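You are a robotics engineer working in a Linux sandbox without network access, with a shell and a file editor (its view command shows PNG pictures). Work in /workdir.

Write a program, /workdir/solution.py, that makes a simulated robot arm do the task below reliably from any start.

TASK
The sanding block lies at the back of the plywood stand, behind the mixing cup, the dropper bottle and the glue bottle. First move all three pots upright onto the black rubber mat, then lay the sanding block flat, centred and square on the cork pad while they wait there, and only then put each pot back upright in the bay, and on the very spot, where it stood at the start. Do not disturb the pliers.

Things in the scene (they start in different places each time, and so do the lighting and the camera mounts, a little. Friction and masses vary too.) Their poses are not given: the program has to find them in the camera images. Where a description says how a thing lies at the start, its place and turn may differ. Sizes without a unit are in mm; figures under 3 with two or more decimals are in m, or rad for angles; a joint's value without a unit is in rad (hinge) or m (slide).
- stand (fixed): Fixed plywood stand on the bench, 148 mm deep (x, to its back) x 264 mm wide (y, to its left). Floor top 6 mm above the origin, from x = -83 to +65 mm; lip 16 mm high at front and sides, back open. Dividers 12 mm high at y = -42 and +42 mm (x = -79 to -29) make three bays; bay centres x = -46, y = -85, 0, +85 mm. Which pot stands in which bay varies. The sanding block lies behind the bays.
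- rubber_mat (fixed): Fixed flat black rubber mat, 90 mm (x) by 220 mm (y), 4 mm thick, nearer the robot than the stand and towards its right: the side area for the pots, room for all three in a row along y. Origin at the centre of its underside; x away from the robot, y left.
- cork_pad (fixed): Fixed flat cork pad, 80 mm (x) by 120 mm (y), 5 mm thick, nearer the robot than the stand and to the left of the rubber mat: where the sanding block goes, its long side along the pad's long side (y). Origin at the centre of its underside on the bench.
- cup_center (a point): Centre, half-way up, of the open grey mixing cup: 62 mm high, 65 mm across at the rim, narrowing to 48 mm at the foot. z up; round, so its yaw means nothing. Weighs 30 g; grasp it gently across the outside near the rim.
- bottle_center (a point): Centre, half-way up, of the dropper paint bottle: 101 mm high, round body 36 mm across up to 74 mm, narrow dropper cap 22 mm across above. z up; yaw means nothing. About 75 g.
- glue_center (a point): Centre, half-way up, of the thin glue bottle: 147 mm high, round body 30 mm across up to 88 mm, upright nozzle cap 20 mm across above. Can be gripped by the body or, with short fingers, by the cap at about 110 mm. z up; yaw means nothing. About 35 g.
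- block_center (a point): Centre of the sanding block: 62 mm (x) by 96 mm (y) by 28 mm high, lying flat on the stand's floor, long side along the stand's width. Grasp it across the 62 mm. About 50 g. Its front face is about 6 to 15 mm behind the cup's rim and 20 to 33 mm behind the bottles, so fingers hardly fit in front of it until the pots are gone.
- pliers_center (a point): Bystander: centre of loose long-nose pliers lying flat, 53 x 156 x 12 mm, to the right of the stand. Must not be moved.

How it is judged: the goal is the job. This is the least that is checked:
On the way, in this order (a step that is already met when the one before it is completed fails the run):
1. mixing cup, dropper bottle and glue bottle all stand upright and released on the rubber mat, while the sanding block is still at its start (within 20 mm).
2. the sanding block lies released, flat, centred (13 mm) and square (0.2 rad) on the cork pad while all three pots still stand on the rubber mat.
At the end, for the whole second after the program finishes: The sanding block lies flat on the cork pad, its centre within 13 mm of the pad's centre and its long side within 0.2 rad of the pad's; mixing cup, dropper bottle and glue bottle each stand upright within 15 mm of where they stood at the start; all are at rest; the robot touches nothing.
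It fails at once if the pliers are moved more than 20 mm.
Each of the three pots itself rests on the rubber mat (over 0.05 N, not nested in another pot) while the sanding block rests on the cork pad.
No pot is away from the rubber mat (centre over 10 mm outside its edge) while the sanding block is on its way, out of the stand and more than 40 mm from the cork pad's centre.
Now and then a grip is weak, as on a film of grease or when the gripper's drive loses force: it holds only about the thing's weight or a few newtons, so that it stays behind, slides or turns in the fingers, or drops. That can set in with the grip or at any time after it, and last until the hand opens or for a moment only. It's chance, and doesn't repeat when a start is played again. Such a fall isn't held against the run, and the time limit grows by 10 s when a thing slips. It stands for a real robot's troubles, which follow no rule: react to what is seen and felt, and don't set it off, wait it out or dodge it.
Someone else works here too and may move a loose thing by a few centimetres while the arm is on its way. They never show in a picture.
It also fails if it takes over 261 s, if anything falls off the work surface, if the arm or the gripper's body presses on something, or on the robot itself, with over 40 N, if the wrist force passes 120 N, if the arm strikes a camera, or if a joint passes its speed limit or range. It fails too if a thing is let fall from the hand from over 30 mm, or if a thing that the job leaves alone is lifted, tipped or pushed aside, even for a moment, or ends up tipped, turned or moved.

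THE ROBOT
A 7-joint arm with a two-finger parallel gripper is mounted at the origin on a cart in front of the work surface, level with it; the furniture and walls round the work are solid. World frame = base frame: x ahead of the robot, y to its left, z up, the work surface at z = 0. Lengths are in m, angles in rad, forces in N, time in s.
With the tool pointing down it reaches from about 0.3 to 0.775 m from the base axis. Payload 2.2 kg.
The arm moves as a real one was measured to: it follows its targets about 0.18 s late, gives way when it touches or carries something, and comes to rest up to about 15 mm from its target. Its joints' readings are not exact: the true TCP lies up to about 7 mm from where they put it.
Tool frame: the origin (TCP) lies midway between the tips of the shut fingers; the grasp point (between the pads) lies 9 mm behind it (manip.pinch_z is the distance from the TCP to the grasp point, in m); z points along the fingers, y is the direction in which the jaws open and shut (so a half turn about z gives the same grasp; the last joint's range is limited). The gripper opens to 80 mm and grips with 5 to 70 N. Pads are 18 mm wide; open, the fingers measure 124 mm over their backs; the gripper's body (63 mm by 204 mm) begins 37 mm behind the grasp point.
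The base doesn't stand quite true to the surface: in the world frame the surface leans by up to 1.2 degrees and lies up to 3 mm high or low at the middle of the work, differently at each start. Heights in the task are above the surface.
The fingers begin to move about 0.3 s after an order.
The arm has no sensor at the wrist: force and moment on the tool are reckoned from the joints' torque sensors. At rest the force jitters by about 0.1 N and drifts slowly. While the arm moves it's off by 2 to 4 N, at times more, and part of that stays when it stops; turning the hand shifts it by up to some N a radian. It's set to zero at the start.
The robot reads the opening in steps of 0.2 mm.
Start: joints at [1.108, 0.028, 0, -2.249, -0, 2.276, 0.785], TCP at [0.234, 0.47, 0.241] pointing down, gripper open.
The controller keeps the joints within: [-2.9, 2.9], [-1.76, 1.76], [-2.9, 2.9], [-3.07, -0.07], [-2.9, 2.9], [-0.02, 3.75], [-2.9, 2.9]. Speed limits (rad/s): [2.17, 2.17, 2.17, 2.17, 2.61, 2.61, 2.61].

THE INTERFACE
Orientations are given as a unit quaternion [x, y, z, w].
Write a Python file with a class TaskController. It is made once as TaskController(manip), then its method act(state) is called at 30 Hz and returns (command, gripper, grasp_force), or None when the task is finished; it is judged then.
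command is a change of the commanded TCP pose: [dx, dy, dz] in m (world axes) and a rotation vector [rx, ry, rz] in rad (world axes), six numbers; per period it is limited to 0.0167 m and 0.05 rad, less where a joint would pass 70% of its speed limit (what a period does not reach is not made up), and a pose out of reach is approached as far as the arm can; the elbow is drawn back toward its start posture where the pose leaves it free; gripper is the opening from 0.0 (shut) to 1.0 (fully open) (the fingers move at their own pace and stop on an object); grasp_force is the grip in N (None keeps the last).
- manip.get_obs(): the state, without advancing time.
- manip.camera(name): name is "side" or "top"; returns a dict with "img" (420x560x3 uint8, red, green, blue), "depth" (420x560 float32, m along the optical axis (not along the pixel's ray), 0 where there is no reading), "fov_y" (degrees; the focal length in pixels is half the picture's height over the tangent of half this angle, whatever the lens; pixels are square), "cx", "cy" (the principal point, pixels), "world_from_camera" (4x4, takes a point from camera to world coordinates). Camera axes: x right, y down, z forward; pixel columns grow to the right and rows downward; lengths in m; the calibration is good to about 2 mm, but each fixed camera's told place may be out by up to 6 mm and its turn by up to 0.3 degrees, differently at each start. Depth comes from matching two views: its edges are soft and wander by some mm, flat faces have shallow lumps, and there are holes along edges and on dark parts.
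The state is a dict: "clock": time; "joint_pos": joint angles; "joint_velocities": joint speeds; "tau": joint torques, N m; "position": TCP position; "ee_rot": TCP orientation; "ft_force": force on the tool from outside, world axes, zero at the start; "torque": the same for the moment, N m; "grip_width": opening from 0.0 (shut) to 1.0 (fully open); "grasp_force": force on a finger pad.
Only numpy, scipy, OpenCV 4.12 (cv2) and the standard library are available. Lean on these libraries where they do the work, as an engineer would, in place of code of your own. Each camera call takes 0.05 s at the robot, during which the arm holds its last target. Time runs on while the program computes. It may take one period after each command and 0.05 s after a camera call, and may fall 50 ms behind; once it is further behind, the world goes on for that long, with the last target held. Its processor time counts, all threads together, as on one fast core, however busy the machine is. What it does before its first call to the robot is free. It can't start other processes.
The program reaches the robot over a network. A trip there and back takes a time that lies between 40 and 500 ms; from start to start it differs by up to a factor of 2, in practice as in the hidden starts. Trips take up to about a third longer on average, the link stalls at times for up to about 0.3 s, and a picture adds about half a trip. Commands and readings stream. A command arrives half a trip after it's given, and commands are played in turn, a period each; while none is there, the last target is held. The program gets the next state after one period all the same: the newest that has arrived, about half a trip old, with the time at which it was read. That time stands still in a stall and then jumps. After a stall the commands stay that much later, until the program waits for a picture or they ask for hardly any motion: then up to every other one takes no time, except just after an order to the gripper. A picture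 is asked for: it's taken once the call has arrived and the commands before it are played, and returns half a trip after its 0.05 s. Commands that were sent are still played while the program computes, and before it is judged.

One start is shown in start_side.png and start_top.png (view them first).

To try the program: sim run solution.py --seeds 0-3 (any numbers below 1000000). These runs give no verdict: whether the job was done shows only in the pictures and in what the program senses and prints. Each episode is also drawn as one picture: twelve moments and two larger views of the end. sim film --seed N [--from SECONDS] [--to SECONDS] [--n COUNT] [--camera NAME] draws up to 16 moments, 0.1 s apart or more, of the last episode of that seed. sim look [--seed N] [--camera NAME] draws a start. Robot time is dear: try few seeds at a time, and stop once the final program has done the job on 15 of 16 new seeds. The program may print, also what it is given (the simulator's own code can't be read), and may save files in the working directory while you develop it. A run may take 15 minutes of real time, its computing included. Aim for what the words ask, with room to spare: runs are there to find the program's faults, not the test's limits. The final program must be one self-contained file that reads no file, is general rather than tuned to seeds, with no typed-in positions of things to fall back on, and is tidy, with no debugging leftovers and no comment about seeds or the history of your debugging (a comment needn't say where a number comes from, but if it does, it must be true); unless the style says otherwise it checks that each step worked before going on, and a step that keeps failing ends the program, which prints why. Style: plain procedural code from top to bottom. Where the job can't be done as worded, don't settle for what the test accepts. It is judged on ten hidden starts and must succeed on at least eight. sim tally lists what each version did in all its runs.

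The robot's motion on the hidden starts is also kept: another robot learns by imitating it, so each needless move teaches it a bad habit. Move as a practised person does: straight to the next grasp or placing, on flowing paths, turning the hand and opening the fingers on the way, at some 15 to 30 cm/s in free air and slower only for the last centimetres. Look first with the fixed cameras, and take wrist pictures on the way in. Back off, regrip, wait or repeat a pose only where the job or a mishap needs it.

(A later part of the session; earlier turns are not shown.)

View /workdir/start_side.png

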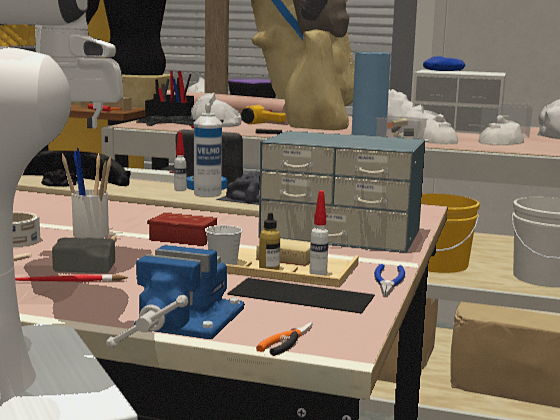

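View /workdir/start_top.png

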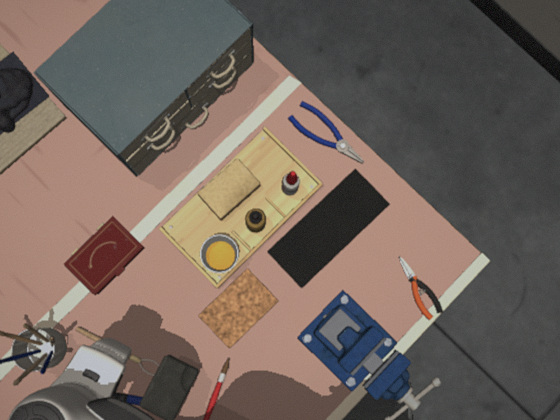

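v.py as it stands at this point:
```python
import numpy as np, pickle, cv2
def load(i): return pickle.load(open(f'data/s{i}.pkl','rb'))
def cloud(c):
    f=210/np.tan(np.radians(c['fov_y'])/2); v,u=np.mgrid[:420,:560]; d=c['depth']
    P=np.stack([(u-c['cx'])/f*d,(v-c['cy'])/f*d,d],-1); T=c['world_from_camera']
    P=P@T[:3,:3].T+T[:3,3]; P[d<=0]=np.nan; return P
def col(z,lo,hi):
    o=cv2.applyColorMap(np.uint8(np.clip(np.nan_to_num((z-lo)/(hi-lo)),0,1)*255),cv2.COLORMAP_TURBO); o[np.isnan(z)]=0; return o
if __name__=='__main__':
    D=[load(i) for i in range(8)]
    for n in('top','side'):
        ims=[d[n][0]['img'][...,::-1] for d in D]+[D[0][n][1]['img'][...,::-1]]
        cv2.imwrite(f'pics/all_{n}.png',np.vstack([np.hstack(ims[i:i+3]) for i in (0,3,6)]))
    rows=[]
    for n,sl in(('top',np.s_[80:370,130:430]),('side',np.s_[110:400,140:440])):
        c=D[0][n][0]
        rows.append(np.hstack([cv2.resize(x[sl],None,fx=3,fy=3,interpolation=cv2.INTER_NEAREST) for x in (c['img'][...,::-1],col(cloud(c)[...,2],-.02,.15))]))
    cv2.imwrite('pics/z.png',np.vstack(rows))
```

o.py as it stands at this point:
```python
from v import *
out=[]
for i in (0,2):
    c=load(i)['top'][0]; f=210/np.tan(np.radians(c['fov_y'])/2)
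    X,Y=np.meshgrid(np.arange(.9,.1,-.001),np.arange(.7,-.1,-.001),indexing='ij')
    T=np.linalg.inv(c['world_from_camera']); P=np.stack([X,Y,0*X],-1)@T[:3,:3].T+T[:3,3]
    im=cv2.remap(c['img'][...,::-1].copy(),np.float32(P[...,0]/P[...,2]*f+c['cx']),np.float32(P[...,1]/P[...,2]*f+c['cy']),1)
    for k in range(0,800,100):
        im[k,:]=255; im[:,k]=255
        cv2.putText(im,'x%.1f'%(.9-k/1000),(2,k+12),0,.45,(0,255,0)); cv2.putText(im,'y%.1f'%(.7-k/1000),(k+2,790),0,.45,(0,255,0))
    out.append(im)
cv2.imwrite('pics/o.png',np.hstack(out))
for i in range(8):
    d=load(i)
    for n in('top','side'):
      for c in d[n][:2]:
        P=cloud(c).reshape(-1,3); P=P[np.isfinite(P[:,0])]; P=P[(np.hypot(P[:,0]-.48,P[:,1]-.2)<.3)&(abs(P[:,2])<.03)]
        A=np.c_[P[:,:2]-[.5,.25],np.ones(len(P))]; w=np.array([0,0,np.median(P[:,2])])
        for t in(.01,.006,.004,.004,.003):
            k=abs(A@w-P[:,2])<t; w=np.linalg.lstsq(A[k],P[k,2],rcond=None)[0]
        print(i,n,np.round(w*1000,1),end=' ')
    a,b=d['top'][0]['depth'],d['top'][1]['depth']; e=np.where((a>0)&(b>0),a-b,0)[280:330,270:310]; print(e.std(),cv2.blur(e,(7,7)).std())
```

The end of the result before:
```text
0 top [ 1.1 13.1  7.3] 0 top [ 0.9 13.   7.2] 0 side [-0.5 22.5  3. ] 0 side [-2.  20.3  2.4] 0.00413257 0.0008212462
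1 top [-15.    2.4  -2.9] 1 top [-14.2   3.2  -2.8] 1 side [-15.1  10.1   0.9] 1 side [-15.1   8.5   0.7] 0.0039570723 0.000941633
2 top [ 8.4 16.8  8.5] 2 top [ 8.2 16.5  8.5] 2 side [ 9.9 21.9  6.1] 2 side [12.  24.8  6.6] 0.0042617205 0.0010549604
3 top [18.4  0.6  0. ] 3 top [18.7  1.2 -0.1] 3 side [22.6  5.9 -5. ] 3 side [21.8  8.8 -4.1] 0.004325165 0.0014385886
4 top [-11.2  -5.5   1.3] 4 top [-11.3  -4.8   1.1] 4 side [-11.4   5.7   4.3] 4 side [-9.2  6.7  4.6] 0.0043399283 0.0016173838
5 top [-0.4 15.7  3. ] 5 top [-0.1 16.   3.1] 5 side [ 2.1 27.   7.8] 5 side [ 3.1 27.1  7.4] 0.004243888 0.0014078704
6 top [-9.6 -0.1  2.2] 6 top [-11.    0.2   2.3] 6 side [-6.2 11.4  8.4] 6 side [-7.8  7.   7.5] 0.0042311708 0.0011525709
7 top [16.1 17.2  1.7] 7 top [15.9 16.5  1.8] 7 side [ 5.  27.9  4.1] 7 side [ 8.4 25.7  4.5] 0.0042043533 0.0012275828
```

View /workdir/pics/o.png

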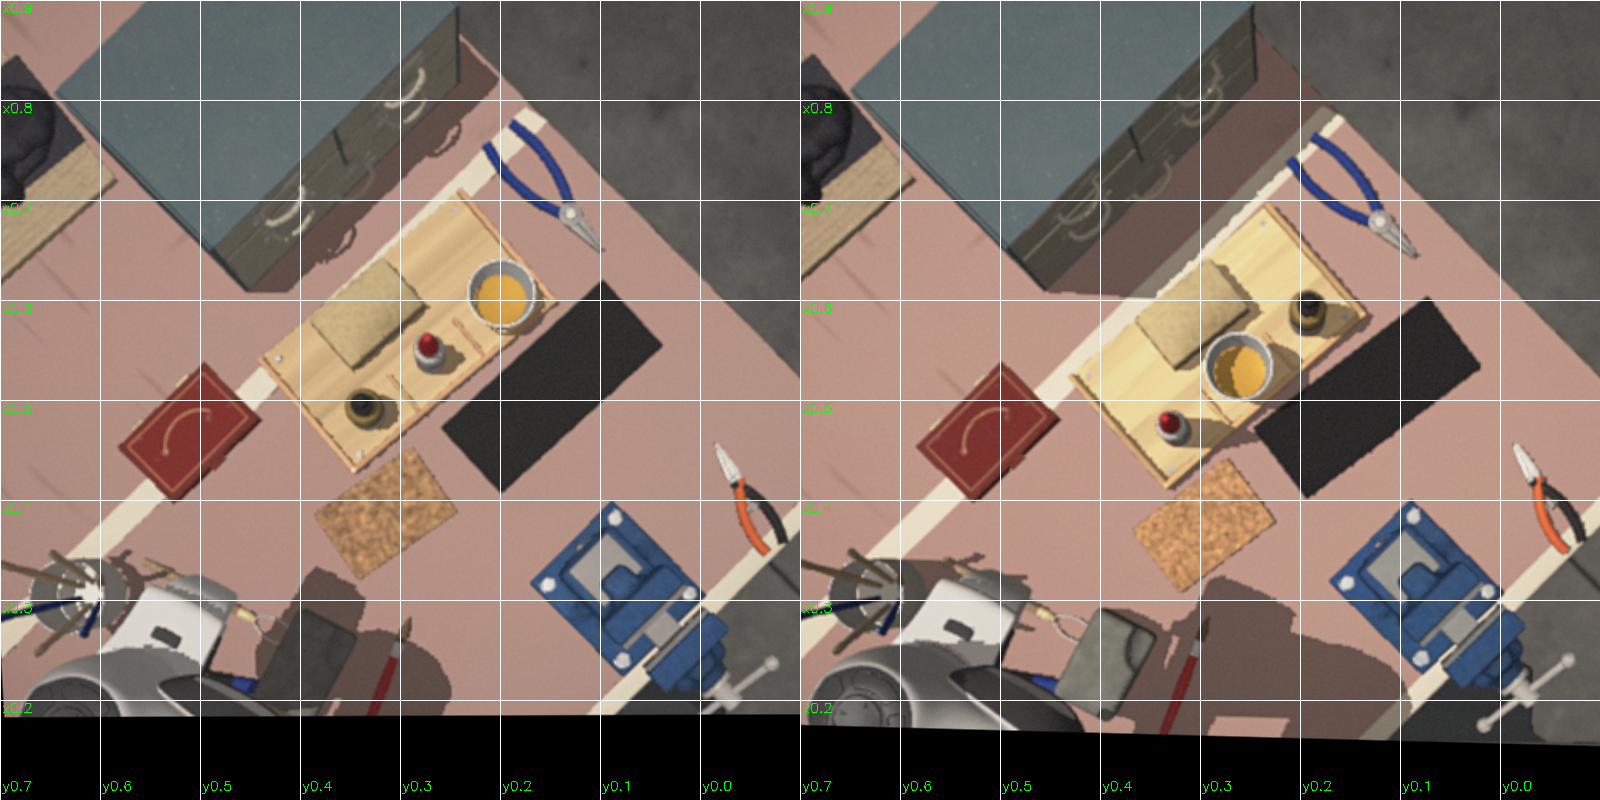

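```bash
cd /workdir; cat > o2.py <<'E'
from v import *
rows=[]
for i in (0,1):
  ims=[]
  for n in('top','side'):
    im=np.zeros((800,800,3),np.uint8)
    for c in load(i)[n]:
        P=cloud(c).reshape(-1,3); k=np.isfinite(P[:,0]); C=c['img'][...,::-1].reshape(-1,3)[k]; P=P[k]
        a=(P[:,0]+P[:,1])/2**.5; b=(P[:,1]-P[:,0])/2**.5; z=P[:,2]
        k=(a>.55)&(a<.815)&(b>-.24)&(b<-.12)&(z>-.01)&(z<.25)
        im[np.int32(760-z[k]*3000),np.int32((a[k]-.55)*3000)]=np.clip(C[k]*1.6+30,0,255)
    for x in range(0,800,60): im[::4,x]=(0,120,0); cv2.putText(im,str(550+x//3),(x,12),0,.4,(0,255,0)); im[760-x,::4]=(0,120,0)
    ims.append(im)
  rows.append(np.hstack(ims))
cv2.imwrite('pics/o.png',np.vstack(rows))
E
python3 o2.py
cat > ex1.py <<'E'
import numpy as np, pickle
from scipy.spatial.transform import Rotation as R
def run(m):
    st=yield
    L=[];pics=[]
    p=st['position'].copy(); r=R.from_quat(st['ee_rot'])
    def down(y): return R.from_euler('z',y,degrees=True)*R.from_euler('x',np.pi)
    for g,y,T,w in [((.545,.27,.2),132,2,1),((.6,.2,.13),132,1,1),((.55,.09,.1),132,1,.5),((.55,.09,.05),132,1,1),((.48,.15,.2),132,1,1),((.58,.33,.2),132,1,1),((.49,.33,.2),-48,3,1)]:
        g=np.array(g); d=g-p; rv=(down(y)*r.inv()).as_rotvec()
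        if y<0: rv=np.array([0,0,-np.pi])
        s=np.linspace(0,1,int(T*30)+1); s=s**3*(10-15*s+6*s*s)
        for ds in list(np.diff(s))+[0]*40:
            p=p+d*ds; r=R.from_rotvec(rv*ds)*r
            st=yield (np.r_[d*ds,rv*ds],w,10); L.append((p,r.as_quat(),st))
        print(g,np.round((st['position']-p)*1000,1),np.round(np.degrees((R.from_quat(st['ee_rot'])*r.inv()).as_rotvec()),2),st['ft_force'].round(2),st['joint_pos'].round(2))
        pics.append((st,m.camera('top'),m.camera('side')))
    pickle.dump((L,pics),open('data/ex1.pkl','wb'))
class TaskController:
    def __init__(s,m): s.g=run(m); next(s.g)
    def act(s,st):
        try: return s.g.send(st)
        except StopIteration: return None
E
sim run ex1.py --seeds 0
python3 - <<'E'
from v import *
L,pics=pickle.load(open('data/ex1.pkl','rb'))
r=[np.vstack([p[1]['img'],p[2]['img']])[...,::-1] for p in pics]; r.append(r[0]*0)
cv2.imwrite('pics/h.png',np.vstack([np.hstack(r[:4]),np.hstack(r[4:])]))
for i in range(100,310,3): p,_,s=L[i]; print(i,s['clock'],(p*1000).round(1),(s['position']*1000).round(1),s['ft_force'].round(1),round(s['grip_width']*80,1))
E
```

View /workdir/pics/o.png

View /workdir/pics/h.png

```text
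seed 0: ran (32.13 s)
  peaks (forces smoothed over 0.04 s; joint_speed as a share of its limit): {'wrist_N': 1.87, 'joint_speed': 0.66}
  printed:
    [0.545 0.27  0.2  ] [-3.3 -2.1  0.7] [-0.47 -0.98 -1.35] [-7.15 -3.52 -1.87] [ 0.58  0.3  -0.12 -2.    0.03  2.31 -1.05]
    [0.6  0.2  0.13] [-5.1 -1.9  1.4] [-0.87 -0.05 -1.18] [-10.21  -2.18  -1.26] [ 0.39  0.48 -0.07 -1.92  0.03  2.39 -1.19]
    [0.55 0.09 0.1 ] [ 6.9  2.  -3.4] [-0.53  0.48 -1.4 ] [-8.54 -2.44 -0.37] [ 0.22  0.4  -0.06 -2.16  0.03  2.55 -1.35]
    [0.55 0.09 0.05] [-1.1  1.4  1.2] [-0.19  0.4  -1.46] [-9.5  -3.56 -0.09] [ 0.2   0.48 -0.03 -2.18  0.03  2.66 -1.35]
    [0.48 0.15 0.2 ] [5.7 3.  0.1] [0.81 0.18 0.36] [-8.5  -4.82  0.96] [ 0.27  0.05  0.03 -2.34  0.02  2.39 -1.24]
    [0.58 0.33 0.2 ] [-3.3 -1.9  0.5] [ 1.   -0.12  0.39] [-8.92 -2.03 -1.45] [ 0.45  0.46  0.07 -1.74 -0.02  2.21 -1.  ]
    [0.49 0.33 0.2 ] [ 6.4  2.2 -2.6] [-0.6   0.71 19.26] [ 7.81 -8.45 -1.13] [ 0.77  0.3  -0.19 -2.    0.07  2.28  1.83]
seed 0 drawn, picture: /workdir/pics/film_9_0.png
1 run
100 4.725 [545. 270. 200.] [541.4 268.8 200.5] [-8.9 -3.4 -1.4] 80.0
103 4.8333 [546.1 268.7 198.7] [541.4 268.8 200.5] [-9.1 -3.5 -1.4] 80.0
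106 4.925 [549.8 263.9 193.9] [541.4 268.8 200.5] [-9.  -3.5 -1.5] 80.0
109 5.025 [556.5 255.3 185.3] [541.4 268.8 200.5] [-9.1 -3.4 -1.5] 80.0
112 5.1333 [565.7 243.6 173.6] [541.4 268.8 200.5] [-9.1 -3.5 -1.4] 80.0
115 5.225 [575.9 230.6 160.6] [541.4 268.8 200.5] [-9.1 -3.4 -1.4] 80.0
118 5.3333 [585.6 218.3 148.3] [541.4 268.8 200.5] [-9.1 -3.3 -1.6] 80.0
121 5.4333 [593.3 208.5 138.5] [541.5 268.5 200.4] [-9.1 -4.  -1.2] 80.0
124 5.5333 [598.  202.5 132.5] [542.3 266.4 199.2] [-9.2 -3.4 -1.2] 80.0
127 5.6333 [599.9 200.2 130.2] [544.7 260.7 195.3] [-10.5  -1.3  -0.4] 80.0
130 5.7333 [600. 200. 130.] [550.3 251.2 187.9] [-9.4 -2.6  2.4] 80.0
133 5.8333 [600. 200. 130.] [558.9 238.6 176.9] [-8.9 -1.1 -0.7] 80.0
136 5.9333 [600. 200. 130.] [568.7 224.7 163.7] [-9.1 -2.7 -1. ] 80.0
139 6.0333 [600. 200. 130.] [578.1 211.5 150.5] [-8.7 -2.1 -1.1] 80.0
142 6.125 [600. 200. 130.] [585.2 201.9 140.4] [-8.7 -3.8 -2. ] 80.0
145 6.2333 [600. 200. 130.] [590.9 195.1 132.7] [-8.8 -5.  -1.8] 80.0
148 6.3333 [600. 200. 130.] [593.4 193.6 130. ] [-8.7 -1.8 -1.2] 80.0
151 6.4333 [600. 200. 130.] [594.3 194.9 130.2] [-9.1 -2.9 -0.1] 80.0
154 6.5333 [600. 200. 130.] [594.7 196.9 131.1] [-9.4 -3.6 -0.6] 80.0
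157 6.6333 [600. 200. 130.] [594.9 198.  131.5] [-9.8 -2.7 -0.3] 80.0
160 6.7333 [600. 200. 130.] [594.9 198.3 131.5] [-9.4 -2.2 -0.7] 80.0
163 6.8333 [600. 200. 130.] [594.9 198.2 131.5] [-10.2  -2.1  -1.2] 80.0
166 6.9333 [600. 200. 130.] [594.9 198.1 131.4] [-10.1  -1.6  -0.6] 80.0
169 7.0333 [600. 200. 130.] [594.9 198.1 131.4] [-10.2  -2.2  -1.3] 80.0
172 8.75 [599.6 199.1 129.7] [594.7 198.8 131.3] [-8.1 -1.8 -1.4] 80.0
175 8.85 [597.1 193.6 128.3] [594.7 198.8 131.3] [-8.  -1.8 -1.3] 80.0
178 8.9417 [591.8 182.1 125.1] [594.7 198.8 131.3] [-8.  -1.8 -1.3] 80.0
181 9.05 [584.1 165.1 120.5] [594.7 198.8 131.3] [-8.1 -1.9 -1.3] 80.0
184 9.15 [575. 145. 115.] [594.7 198.8 131.3] [-8.1 -1.8 -1.3] 80.0
187 9.25 [565.9 124.9 109.5] [594.7 198.8 131.3] [-8.2 -1.8 -1.1] 80.0
190 9.35 [558.2 107.9 104.9] [594.8 198.7 131.3] [-7.5 -1.5 -1.3] 80.0
193 9.45 [552.9  96.4 101.7] [595.2 197.4 131.3] [-9.5 -1.8 -1.4] 80.0
196 9.55 [550.4  90.9 100.3] [595.9 192.8 130.4] [-9.6 -1.8 -0.2] 74.0
199 9.65 [550.  90. 100.] [595.1 182.4 125.4] [-9.7 -3.7  0.8] 64.5
202 9.75 [550.  90. 100.] [591.5 165.9 117.1] [-9.  -3.2 -0.6] 54.6
205 9.85 [550.  90. 100.] [585.3 145.4 108.4] [-8.  -2.   0.3] 44.6
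208 9.95 [550.  90. 100.] [577.7 124.4 101.6] [-8.7 -4.  -1.1] 40.5
211 10.0417 [550.  90. 100.] [570.8 108.1  97.4] [-9.4 -1.8 -0.7] 40.0
214 10.15 [550.  90. 100.] [564.1  95.6  95.1] [-7.3 -2.8  0.4] 40.0
217 10.25 [550.  90. 100.] [560.2  90.8  94.9] [-8.7 -4.  -1.1] 40.0
220 10.3417 [550.  90. 100.] [558.3  90.3  95.5] [-8.8 -3.6 -0.2] 40.0
223 10.4417 [550.  90. 100.] [557.5  90.5  96.3] [-8.7 -2.6 -0.6] 40.0
226 10.55 [550.  90. 100.] [557.2  90.8  96.7] [-9.  -2.1 -0.7] 40.0
229 10.65 [550.  90. 100.] [557.1  91.1  96.7] [-8.3 -2.7 -0.4] 40.0
232 10.75 [550.  90. 100.] [557.   91.4  96.7] [-8.8 -2.5 -0. ] 40.0
235 10.85 [550.  90. 100.] [556.9  91.6  96.6] [-8.9 -2.3  0.6] 40.0
238 10.95 [550.  90. 100.] [556.9  91.9  96.6] [-8.8 -2.3 -0.2] 40.0
241 12.6583 [550.   90.   99.9] [556.8  92.4  96.5] [-9.  -2.6 -1.3] 40.0
244 12.7583 [550.   90.   98.2] [556.8  92.4  96.5] [-9.1 -2.7 -1.3] 40.0
247 12.8583 [550.   90.   93.9] [556.8  92.4  96.5] [-9.1 -2.7 -1.4] 40.0
250 12.9583 [550.   90.   86.9] [556.8  92.4  96.5] [-9.  -2.8 -1.3] 40.0
253 13.0583 [550.   90.   78.1] [556.8  92.4  96.5] [-9.  -2.8 -1.5] 40.0
256 13.1583 [550.   90.   68.8] [556.8  92.4  96.5] [-9.  -2.8 -1.4] 40.0
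259 13.25 [550.   90.   60.5] [556.8  92.5  96.5] [-9.1 -2.9 -1.5] 40.0
262 13.35 [550.   90.   54.3] [556.7  92.5  96.4] [-9.6 -3.1 -0.9] 40.0
265 13.4583 [550.  90.  51.] [556.   92.4  95.6] [-10.9  -2.1  -0.8] 43.4
268 13.5583 [550.  90.  50.] [554.7  92.2  93.9] [-9.9 -2.4 -0.5] 52.4
271 13.6583 [550.  90.  50.] [553.3  92.   89.7] [-9.4 -4.3 -0.5] 62.1
274 13.7583 [550.  90.  50.] [552.3  91.8  82.4] [-7.9 -2.6 -1.2] 72.0
277 13.8583 [550.  90.  50.] [551.5  91.6  73.1] [-9.4 -2.2  2.2] 78.8
280 13.9583 [550.  90.  50.] [550.4  91.4  63.8] [-11.8  -2.    0.6] 79.8
283 14.0583 [550.  90.  50.] [549.4  91.2  56.4] [-10.1  -1.2  -0.7] 80.0
286 14.15 [550.  90.  50.] [548.8  91.1  52.5] [-9.4 -2.1 -0.7] 80.0
289 14.25 [550.  90.  50.] [548.7  91.1  51.2] [-9.8 -2.7  0.5] 80.0
292 14.3583 [550.  90.  50.] [548.8  91.2  51.2] [-9.8 -2.9  0.5] 80.0
295 14.4583 [550.  90.  50.] [548.9  91.3  51.3] [-9.7 -3.4  0.3] 80.0
298 14.5583 [550.  90.  50.] [548.9  91.3  51.3] [-10.   -3.5   0.5] 80.0
301 14.6583 [550.  90.  50.] [548.9  91.3  51.2] [-9.8 -3.4  0.1] 80.0
304 14.7583 [550.  90.  50.] [548.9  91.3  51.2] [-9.8 -3.4 -0.1] 80.0
307 14.8583 [550.  90.  50.] [548.9  91.4  51.2] [-9.8 -3.5  0.1] 80.0
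```

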